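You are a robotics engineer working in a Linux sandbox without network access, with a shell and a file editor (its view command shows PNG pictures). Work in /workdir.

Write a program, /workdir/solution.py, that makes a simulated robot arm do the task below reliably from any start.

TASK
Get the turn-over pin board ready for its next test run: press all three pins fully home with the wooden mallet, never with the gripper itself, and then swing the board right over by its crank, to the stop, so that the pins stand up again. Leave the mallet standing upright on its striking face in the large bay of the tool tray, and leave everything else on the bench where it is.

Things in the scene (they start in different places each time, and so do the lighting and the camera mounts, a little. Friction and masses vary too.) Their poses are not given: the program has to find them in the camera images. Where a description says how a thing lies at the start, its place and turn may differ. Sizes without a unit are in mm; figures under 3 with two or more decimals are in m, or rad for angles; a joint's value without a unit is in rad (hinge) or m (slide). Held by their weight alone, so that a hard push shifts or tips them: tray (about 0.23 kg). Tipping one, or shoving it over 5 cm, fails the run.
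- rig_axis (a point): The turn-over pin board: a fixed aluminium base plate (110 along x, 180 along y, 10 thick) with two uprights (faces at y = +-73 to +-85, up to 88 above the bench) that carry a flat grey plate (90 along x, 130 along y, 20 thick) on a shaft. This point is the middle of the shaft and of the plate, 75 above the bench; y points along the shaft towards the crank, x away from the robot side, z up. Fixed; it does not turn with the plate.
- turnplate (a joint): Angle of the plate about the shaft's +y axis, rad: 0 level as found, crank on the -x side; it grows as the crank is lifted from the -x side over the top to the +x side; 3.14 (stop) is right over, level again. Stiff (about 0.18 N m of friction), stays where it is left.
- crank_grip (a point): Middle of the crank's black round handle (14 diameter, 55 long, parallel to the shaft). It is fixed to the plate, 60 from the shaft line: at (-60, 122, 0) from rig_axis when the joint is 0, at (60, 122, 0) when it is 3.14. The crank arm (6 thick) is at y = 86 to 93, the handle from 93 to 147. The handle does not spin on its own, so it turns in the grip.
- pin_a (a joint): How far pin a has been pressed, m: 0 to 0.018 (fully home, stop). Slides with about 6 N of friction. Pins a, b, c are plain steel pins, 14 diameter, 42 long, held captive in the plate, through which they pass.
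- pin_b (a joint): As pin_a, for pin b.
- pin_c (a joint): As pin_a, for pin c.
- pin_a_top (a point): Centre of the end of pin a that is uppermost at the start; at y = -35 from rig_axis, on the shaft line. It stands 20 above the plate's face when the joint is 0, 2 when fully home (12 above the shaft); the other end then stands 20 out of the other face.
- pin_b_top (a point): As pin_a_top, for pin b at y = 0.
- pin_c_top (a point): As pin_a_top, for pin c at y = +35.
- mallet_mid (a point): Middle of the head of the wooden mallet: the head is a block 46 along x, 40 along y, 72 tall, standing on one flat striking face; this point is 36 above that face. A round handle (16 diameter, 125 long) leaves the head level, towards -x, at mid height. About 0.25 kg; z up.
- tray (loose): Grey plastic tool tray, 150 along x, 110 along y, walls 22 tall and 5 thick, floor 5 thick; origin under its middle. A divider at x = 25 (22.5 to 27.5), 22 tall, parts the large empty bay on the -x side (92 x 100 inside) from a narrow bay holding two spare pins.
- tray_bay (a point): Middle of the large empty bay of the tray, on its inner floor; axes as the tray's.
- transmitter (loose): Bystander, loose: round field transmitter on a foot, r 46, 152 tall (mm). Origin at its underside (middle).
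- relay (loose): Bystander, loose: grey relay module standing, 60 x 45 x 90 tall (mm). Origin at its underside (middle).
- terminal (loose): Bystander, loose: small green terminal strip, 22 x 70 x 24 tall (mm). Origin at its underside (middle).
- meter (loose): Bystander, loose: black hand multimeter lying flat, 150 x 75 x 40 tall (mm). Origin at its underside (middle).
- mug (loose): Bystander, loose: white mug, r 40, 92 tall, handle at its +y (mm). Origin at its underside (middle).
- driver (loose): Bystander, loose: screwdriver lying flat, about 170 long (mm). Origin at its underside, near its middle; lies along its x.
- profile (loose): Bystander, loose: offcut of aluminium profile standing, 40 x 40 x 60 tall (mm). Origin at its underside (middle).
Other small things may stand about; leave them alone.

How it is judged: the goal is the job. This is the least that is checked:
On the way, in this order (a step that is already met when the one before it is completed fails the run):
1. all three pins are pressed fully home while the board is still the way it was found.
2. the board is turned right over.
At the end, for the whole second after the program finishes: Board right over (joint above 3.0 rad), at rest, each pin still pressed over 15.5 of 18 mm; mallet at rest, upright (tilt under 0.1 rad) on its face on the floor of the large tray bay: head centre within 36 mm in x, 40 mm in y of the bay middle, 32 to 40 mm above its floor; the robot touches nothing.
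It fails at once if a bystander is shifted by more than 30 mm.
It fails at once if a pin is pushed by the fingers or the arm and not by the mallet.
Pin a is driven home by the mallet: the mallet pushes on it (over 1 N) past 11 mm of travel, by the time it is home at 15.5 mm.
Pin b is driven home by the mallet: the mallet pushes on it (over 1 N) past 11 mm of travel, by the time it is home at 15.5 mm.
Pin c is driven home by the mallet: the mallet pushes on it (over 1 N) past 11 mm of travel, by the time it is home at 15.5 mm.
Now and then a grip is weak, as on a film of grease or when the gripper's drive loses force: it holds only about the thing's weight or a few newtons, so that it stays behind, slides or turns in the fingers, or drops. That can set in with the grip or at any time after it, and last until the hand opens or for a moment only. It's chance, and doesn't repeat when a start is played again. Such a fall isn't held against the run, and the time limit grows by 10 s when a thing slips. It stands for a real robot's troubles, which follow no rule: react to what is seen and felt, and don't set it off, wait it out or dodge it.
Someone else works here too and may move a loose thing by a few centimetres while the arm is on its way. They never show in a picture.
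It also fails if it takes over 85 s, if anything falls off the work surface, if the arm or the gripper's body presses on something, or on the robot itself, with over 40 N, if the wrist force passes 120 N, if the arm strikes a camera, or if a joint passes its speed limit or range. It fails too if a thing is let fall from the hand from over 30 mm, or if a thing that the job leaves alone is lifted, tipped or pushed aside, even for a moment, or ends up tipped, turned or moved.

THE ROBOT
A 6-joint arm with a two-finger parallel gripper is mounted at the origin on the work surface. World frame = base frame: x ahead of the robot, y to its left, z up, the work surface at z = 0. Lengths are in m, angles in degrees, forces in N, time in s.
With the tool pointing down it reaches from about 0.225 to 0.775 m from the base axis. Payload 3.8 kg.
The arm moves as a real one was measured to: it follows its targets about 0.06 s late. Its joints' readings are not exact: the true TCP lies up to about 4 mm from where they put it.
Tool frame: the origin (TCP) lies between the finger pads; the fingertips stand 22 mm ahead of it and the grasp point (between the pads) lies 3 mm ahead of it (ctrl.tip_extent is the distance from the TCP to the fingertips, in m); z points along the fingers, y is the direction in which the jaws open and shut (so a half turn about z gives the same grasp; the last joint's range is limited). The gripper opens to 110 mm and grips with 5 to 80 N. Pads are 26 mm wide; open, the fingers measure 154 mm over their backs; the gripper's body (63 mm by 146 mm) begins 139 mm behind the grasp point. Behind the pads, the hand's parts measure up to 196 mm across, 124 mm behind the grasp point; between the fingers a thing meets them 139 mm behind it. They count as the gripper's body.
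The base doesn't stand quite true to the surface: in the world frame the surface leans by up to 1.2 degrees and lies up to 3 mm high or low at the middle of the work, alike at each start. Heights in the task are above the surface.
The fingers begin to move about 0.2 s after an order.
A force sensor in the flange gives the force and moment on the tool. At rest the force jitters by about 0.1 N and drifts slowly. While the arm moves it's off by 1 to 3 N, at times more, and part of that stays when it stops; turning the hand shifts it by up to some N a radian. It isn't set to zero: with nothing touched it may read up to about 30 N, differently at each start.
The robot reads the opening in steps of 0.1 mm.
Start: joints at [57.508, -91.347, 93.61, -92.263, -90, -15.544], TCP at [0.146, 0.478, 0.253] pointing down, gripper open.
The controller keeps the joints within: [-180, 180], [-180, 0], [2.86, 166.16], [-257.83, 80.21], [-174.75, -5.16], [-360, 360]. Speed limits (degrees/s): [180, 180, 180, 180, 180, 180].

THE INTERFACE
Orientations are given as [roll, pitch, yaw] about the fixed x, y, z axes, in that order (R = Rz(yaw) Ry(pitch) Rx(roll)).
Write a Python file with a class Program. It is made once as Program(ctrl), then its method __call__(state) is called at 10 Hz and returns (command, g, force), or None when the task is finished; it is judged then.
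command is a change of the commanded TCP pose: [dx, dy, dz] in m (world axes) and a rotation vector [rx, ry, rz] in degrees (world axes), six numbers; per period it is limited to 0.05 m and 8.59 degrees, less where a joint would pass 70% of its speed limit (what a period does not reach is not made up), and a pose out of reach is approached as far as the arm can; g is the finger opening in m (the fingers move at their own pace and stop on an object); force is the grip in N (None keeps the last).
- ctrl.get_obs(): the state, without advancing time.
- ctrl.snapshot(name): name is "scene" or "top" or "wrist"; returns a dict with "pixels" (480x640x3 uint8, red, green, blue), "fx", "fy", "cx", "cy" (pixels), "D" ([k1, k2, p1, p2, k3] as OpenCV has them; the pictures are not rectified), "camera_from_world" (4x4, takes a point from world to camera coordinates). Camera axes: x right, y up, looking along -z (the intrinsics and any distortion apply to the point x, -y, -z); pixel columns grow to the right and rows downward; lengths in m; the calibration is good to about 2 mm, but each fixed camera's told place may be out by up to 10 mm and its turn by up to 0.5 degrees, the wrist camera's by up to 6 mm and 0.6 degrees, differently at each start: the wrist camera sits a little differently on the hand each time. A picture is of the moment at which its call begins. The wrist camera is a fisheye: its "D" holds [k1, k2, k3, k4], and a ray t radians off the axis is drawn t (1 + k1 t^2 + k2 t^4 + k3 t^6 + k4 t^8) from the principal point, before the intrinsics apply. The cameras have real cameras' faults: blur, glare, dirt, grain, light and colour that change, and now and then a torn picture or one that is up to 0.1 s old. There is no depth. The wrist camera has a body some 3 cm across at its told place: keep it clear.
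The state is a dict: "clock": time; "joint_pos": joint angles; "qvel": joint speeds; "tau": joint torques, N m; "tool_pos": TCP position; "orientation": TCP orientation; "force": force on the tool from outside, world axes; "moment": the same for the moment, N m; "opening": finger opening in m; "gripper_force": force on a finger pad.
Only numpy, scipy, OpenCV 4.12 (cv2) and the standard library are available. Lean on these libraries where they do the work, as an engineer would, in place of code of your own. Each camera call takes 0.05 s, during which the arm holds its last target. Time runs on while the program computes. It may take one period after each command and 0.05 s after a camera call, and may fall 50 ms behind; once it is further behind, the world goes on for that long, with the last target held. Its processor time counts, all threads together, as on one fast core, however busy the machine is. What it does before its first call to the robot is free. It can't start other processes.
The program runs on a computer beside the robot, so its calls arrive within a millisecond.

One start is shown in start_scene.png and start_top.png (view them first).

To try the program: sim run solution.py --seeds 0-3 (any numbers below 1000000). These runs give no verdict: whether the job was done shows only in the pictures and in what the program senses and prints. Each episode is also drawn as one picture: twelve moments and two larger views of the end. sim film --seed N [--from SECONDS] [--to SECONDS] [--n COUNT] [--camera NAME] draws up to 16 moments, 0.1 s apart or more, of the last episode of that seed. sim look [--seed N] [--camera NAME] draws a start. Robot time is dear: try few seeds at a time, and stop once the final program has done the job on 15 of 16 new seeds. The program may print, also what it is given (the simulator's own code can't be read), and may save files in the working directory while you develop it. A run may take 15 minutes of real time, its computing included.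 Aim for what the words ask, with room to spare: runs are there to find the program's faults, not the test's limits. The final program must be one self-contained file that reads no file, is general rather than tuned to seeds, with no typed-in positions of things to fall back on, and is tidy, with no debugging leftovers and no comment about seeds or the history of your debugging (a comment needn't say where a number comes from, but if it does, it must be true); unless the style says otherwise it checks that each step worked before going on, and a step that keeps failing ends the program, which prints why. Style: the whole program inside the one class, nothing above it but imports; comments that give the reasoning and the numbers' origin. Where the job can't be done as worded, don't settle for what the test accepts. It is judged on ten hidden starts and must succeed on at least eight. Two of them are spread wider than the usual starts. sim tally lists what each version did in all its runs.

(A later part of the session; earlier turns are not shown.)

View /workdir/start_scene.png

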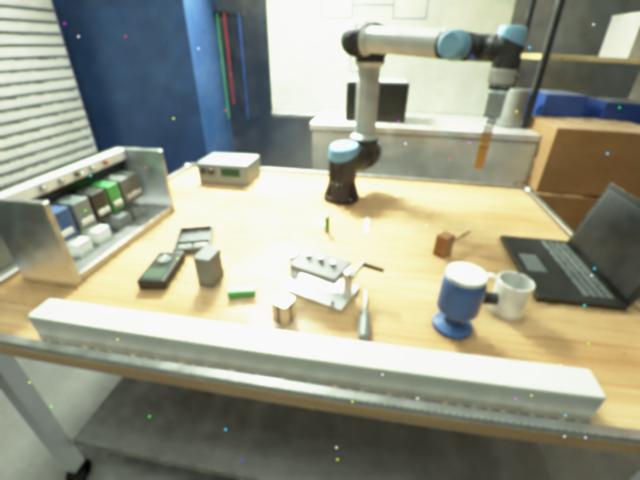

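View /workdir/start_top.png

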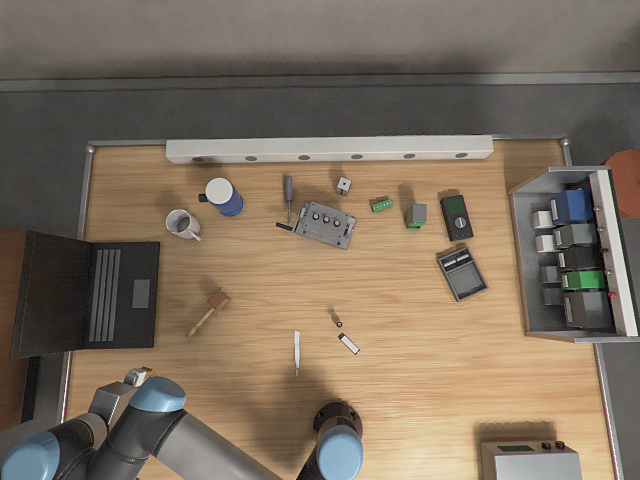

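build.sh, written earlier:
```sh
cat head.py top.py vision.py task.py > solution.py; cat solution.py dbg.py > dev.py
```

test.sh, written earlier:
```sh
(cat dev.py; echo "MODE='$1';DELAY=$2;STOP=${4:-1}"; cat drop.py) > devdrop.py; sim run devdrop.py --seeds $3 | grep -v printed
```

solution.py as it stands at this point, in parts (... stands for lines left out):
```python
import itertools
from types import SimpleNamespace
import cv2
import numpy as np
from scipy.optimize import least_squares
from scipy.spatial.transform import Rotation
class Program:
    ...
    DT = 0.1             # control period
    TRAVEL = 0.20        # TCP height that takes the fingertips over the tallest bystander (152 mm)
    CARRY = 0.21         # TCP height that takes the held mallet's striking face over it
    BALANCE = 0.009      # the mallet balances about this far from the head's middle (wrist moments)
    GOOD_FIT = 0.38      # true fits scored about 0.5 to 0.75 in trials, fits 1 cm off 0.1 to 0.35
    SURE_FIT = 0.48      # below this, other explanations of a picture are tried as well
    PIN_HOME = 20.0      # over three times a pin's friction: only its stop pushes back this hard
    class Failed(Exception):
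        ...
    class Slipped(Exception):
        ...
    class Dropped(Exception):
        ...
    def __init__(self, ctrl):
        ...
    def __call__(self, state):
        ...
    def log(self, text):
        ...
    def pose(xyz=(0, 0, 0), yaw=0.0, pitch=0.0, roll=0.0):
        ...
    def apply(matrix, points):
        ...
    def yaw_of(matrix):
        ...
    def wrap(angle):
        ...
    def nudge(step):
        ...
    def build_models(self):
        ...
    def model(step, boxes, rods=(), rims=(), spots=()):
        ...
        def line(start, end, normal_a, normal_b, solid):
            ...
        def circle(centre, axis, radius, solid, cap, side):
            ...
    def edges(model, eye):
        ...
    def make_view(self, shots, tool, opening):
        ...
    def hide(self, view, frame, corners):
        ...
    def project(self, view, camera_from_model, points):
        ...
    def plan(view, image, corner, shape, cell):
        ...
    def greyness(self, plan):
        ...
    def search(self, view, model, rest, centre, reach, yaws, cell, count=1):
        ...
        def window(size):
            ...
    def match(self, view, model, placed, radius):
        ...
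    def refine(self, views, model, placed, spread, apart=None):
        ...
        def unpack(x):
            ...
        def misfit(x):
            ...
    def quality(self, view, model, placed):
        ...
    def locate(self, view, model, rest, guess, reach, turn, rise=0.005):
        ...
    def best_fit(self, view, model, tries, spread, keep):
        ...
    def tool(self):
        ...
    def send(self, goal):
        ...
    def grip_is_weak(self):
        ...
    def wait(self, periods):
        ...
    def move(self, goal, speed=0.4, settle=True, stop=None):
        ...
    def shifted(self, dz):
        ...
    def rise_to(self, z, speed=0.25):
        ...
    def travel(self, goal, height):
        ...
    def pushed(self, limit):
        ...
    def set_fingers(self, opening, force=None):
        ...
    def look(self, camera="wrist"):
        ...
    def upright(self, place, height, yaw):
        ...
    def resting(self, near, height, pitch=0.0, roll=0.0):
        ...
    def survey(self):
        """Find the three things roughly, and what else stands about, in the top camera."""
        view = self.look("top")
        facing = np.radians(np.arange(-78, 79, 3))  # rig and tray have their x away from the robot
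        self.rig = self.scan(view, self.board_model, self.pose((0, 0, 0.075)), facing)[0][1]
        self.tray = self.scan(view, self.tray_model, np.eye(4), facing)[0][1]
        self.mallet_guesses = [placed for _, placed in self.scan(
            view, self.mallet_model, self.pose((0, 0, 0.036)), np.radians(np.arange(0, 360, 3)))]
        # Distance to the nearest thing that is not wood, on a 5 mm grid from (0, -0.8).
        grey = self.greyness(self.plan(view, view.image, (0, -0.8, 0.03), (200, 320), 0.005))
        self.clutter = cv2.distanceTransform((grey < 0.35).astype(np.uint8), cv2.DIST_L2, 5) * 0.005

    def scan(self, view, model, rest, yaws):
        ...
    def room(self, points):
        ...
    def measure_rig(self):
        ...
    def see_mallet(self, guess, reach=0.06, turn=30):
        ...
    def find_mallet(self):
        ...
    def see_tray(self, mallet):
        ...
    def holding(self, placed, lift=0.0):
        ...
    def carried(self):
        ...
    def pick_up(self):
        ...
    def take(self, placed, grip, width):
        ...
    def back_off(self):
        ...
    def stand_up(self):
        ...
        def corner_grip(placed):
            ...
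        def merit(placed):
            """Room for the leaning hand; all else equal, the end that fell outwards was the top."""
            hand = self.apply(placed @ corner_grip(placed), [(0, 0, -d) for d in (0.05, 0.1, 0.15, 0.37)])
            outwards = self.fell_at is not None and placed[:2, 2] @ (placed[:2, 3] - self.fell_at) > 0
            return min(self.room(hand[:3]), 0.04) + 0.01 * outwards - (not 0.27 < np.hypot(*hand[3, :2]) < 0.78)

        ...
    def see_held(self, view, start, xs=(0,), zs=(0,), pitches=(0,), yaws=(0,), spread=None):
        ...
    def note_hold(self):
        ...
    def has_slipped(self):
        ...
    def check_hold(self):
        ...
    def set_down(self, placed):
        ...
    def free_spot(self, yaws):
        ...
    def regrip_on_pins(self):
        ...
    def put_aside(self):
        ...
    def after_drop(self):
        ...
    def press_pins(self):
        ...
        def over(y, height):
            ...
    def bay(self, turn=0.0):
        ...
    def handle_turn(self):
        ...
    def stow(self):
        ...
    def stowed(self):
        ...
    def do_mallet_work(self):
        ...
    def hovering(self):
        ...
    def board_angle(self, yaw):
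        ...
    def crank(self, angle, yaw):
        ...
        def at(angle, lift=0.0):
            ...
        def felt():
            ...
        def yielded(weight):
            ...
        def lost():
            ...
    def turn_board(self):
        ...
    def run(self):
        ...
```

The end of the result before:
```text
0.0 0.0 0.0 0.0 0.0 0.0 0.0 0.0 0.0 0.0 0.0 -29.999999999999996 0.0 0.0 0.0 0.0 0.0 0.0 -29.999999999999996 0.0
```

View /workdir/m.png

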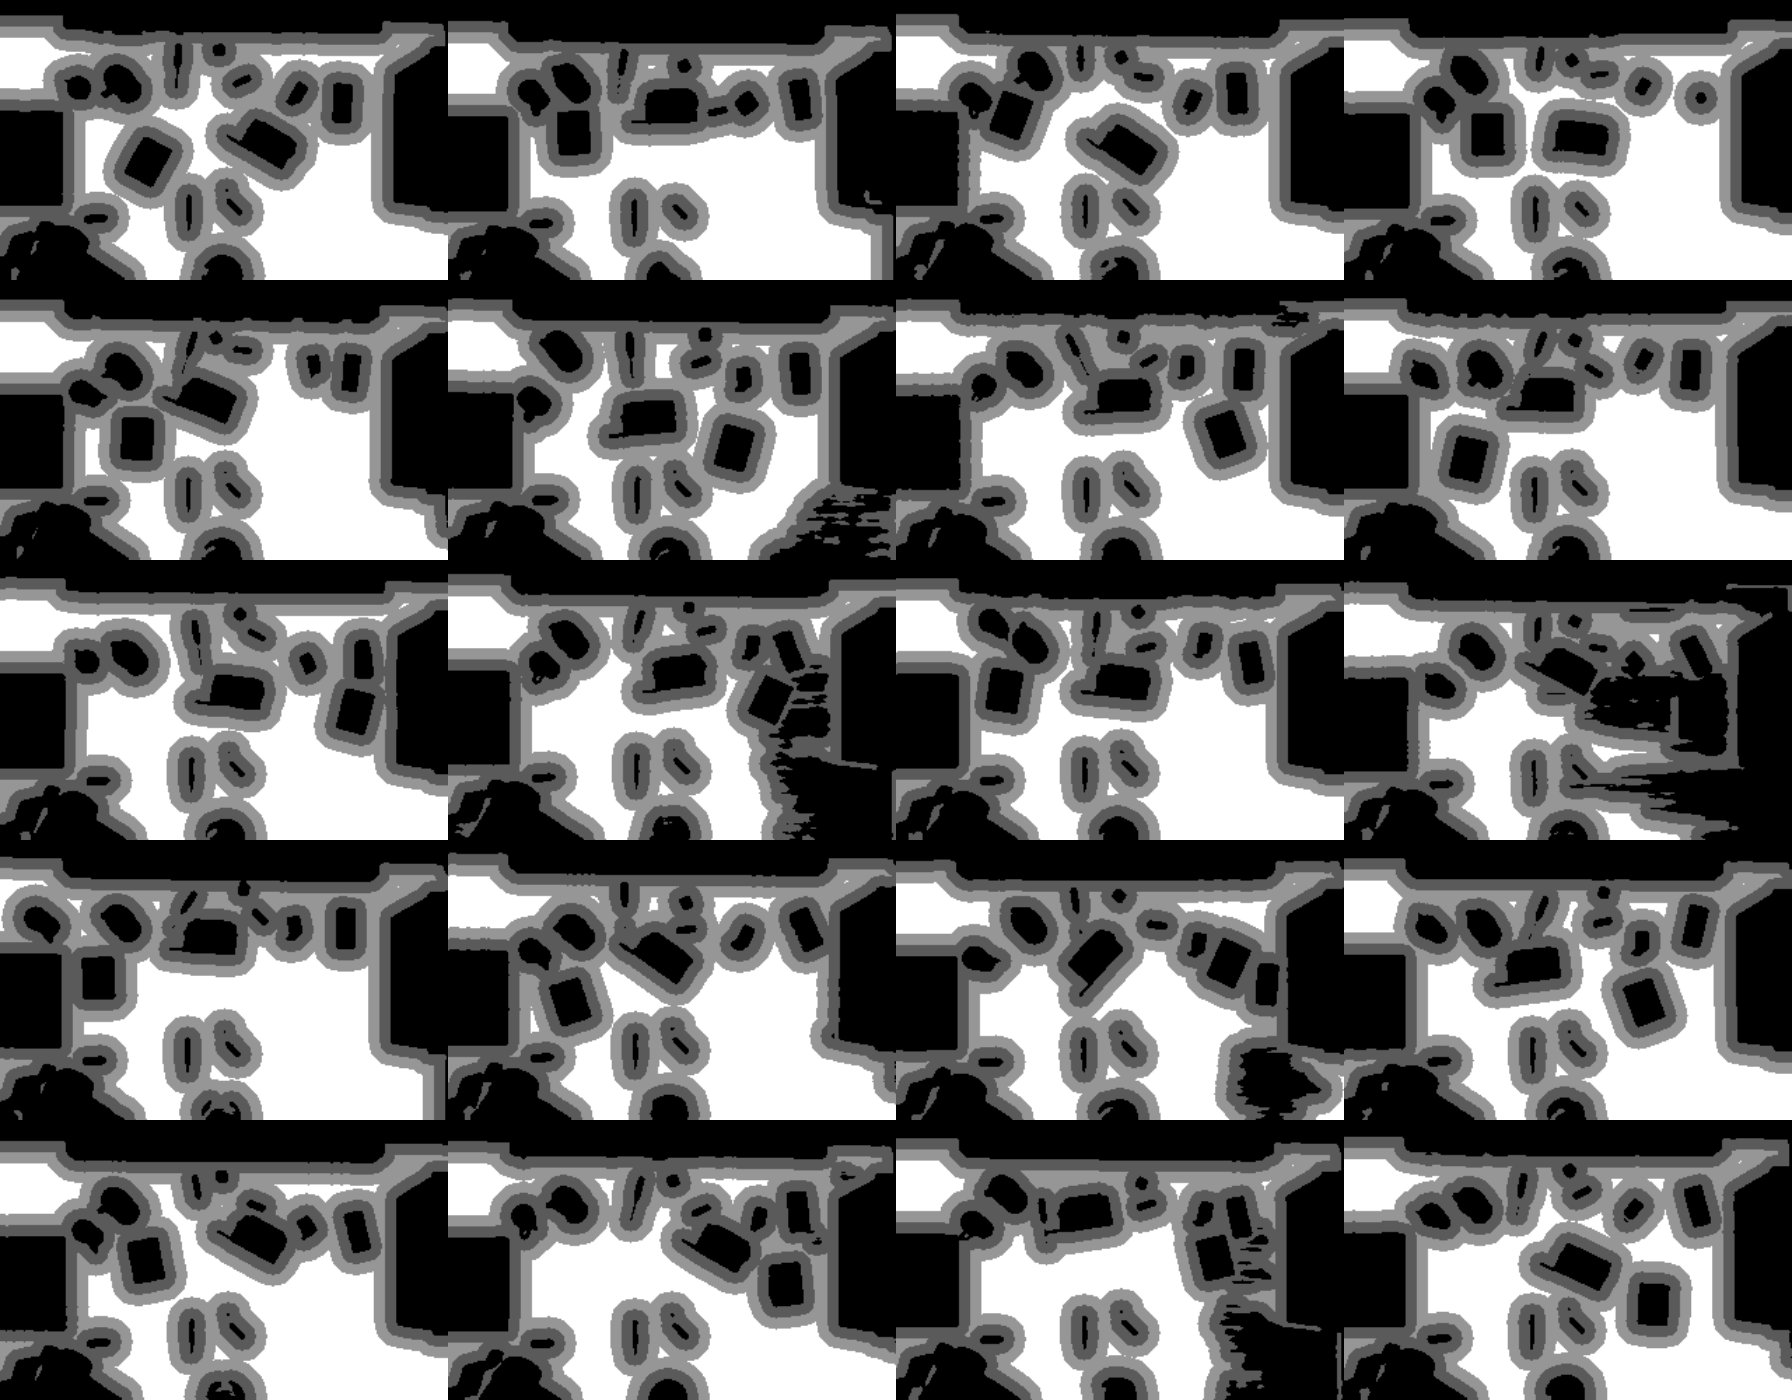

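```bash
cd /workdir; python3 - <<'E'
s=open('task.py').read()
a=s.index("        # Distance to the nearest thing"); b=s.index("    def scan(")
s=s[:a]+'''        # Distance to the nearest thing that is grey or darker than a shadow, on a 5 mm grid.
        plan = self.plan(view, view.image, (0, -0.8, 0.03), (200, 320), 0.005)
        bench = (self.greyness(plan) < 0.35) & (plan[..., 0] > np.median(plan[..., 0]) - 0.7)
        self.clutter = cv2.distanceTransform(bench.astype(np.uint8), cv2.DIST_L2, 5) * 0.005

'''+s[b:]
s=s.replace("""            return min(self.room(hand[:3]), 0.04) + 0.01 * outwards - (not 0.27 < np.hypot(*hand[3, :2]) < 0.78)
""","""            in_reach = 0.27 < np.hypot(*hand[3, :2]) < 0.78  # the last point is the arm's wrist
            return in_reach + min(self.room(hand[:3]), 0.04) + 0.012 * (self.room(hand[3:]) > 0) + 0.01 * outwards
""")
open('task.py','w').write(s)
E
sh build.sh
cat > drop.py <<'E'

_Q=Program
class Program(_Q):
    t0=None; td=None; fake=False
    def send(s,goal):
        if s.held is not None and s.t0 is None and goal[2,3]>0.205: s.t0=s.state['clock']
        if s.t0 and s.state['clock']>s.t0+DELAY and s.td is None:
            s.td=s.state['clock']; print('TEST',MODE,s.td)
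            if MODE=='drop': s.opening=0.05
            else: s.fake=True
        if s.opening>0: s.fake=False
        if MODE=='drop' and s.td and s.opening==0.05 and s.state['clock']>s.td+.25 and s.state['clock']<s.td+.6: s.opening=0
        if s.td and s.state['clock']>s.td+4 and s.held is not None and s.held_seen is not None and s.watch_grip and not s.fake and goal[2,3]>.15 and STOP: raise s.Failed('test over')
        for c,o,f in _Q.send(s,goal): yield c,o,(5 if s.fake else f)
    def grip_is_weak(s):
        if MODE=='drop' and s.td and s.state['clock']<s.td+1: return False
        if MODE=='grease' and s.fake: return False
        return _Q.grip_is_weak(s)
E
(sh test.sh grease 1.0 12; sh test.sh soft 0.8 7; sh test.sh drop 0.7 5;sh test.sh drop 13.3 15 0 ) | grep -v "hold: .*fit 0.[5-9]x"
```

```text
seed 12: ran (30.07 s, 1.07 s of it while the program computed)
  peaks (forces smoothed over 0.04 s; joint_speed as a share of its limit): {'wrist_N': 10.65, 'joint_speed': 0.42}
    tag 345027
      5.0 s  board at [0.6535 0.0341 0.0745], fit 0.60
      7.0 s  mallet at [ 0.366 -0.328  0.035], tilt 0.01 rad, fit 0.57
      7.9 s  mallet at [ 0.365 -0.328  0.034], tilt 0.02 rad, fit 0.59
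     10.6 s  hold: shift [ 0.1  0.1 -0.2], pitch -0.005, fit 0.62
    TEST grease 12.5
     14.3 s  hold: shift [-0.3 -0.4  0.6], pitch -0.001, fit 0.63
     17.6 s  the grip on the mallet is failing; taking a new one
     18.6 s  hold: shift [-0.2  0.1  2. ], pitch 0.003, fit 0.55
     21.1 s  hold: shift [-0.1  0.  -2.4], pitch 0.019, fit 0.56
     24.9 s  mallet at [0.516 0.14  0.036], tilt 0.01 rad, fit 0.63
     25.7 s  mallet at [0.515 0.14  0.036], tilt 0.00 rad, fit 0.60
     28.2 s  hold: shift [-0.1  0.2  0.2], pitch -0.006, fit 0.59
    Stopped at 28.8 s: test over
seed 12 drawn, picture: /workdir/pics/film_47_12.png
1 run
seed 7: ran (21.68 s, 1.58 s of it while the program computed)
  peaks (forces smoothed over 0.04 s; joint_speed as a share of its limit): {'wrist_N': 20.26, 'joint_speed': 0.59}
    tag 360115
      4.7 s  board at [0.5868 0.0647 0.0738], fit 0.58
      6.4 s  mallet at [ 0.417 -0.233  0.031], tilt 0.01 rad, fit 0.53
      7.5 s  mallet at [ 0.417 -0.232  0.031], tilt 0.02 rad, fit 0.55
      9.9 s  hold: shift [ 0.1 -0.1  0.5], pitch -0.025, fit 0.61
    TEST soft 11.75
     11.8 s  the grip on the mallet is failing; taking a new one
     12.8 s  hold: shift [-0.4 -0.3  1.6], pitch -0.026, fit 0.60
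     16.0 s  mallet at [ 0.445 -0.072  0.032], tilt 0.01 rad, fit 0.46
     17.1 s  mallet at [ 0.445 -0.072  0.033], tilt 0.01 rad, fit 0.47
     19.8 s  hold: shift [-0.1  0.1  2. ], pitch -0.017, fit 0.59
    Stopped at 20.4 s: test over
seed 7 drawn, picture: /workdir/pics/film_48_7.png
1 run
seed 5: stopped at 28.97 s: the force at the wrist passed 120 N (28.97 s, 1.7 s of it while the program computed)
  peaks (forces smoothed over 0.04 s; joint_speed as a share of its limit): {'wrist_N': 124.72, 'joint_speed': 0.57}
    tag 395500
      4.3 s  board at [0.5086 0.0758 0.07  ], fit 0.62
      6.1 s  mallet at [0.454 0.405 0.033], tilt 0.01 rad, fit 0.59
      7.0 s  mallet at [0.453 0.405 0.033], tilt 0.00 rad, fit 0.60
      9.3 s  hold: shift [-0.1  0.1  0.4], pitch -0.014, fit 0.62
    TEST drop 10.9
     11.5 s  the mallet has dropped
     12.4 s  mallet at [0.367 0.167 0.016], tilt 1.57 rad, fit 0.43
     14.0 s  mallet at [0.35  0.15  0.013], tilt 1.57 rad, fit 0.60
     14.8 s  mallet at [0.351 0.15  0.015], tilt 1.57 rad, fit 0.63
     14.8 s  the mallet lies on its side; standing it up
     19.1 s  the grip on the mallet missed
     23.6 s  mallet at [0.376 0.143 0.031], tilt 0.01 rad, fit 0.41
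     25.1 s  mallet at [0.349 0.15  0.013], tilt 1.57 rad, fit 0.60
     25.9 s  mallet at [0.351 0.15  0.015], tilt 1.57 rad, fit 0.63
     25.9 s  the mallet lies on its side; standing it up
seed 5 drawn, picture: /workdir/pics/film_49_5.png
1 run
seed 15: ran (39.53 s, 1.38 s of it while the program computed)
  peaks (forces smoothed over 0.04 s; joint_speed as a share of its limit): {'wrist_N': 23.36, 'joint_speed': 0.6}
    tag 237827
      4.5 s  board at [0.5518 0.1109 0.0763], fit 0.60
      6.3 s  mallet at [0.397 0.356 0.037], tilt 0.01 rad, fit 0.56
      7.3 s  mallet at [0.397 0.356 0.038], tilt 0.01 rad, fit 0.57
      9.7 s  hold: shift [-0.5 -0.1  0.9], pitch -0.022, fit 0.54
     12.3 s  hold: shift [-0.3 -0.1  0.7], pitch -0.012, fit 0.56
     15.1 s  pin at y = +35 mm: stop felt -3.4 mm from the expected height
     15.7 s  hold: shift [-0.2  0.1  0.3], pitch -0.008, fit 0.56
     18.3 s  pin at y = +0 mm: stop felt -0.6 mm from the expected height
     18.9 s  hold: shift [-0.5 -0.1  0.9], pitch -0.021, fit 0.58
     21.6 s  pin at y = -35 mm: stop felt -0.7 mm from the expected height
     22.2 s  hold: shift [-0.4 -0.1  0.6], pitch -0.017, fit 0.57
    TEST drop 23.9417
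     24.5 s  the mallet has dropped
     25.4 s  mallet at [ 0.386 -0.287  0.04 ], tilt 0.00 rad, fit 0.62
     25.4 s  tray at [ 0.417 -0.284 -0.001], fit 0.74
     25.4 s  the mallet stands in the bay
     27.8 s  board at 0.02 rad, fit 0.65
     38.0 s  board at 3.13 rad, fit 0.63
     38.0 s  done
seed 15 drawn, picture: /workdir/pics/film_50_15.png
1 run
```

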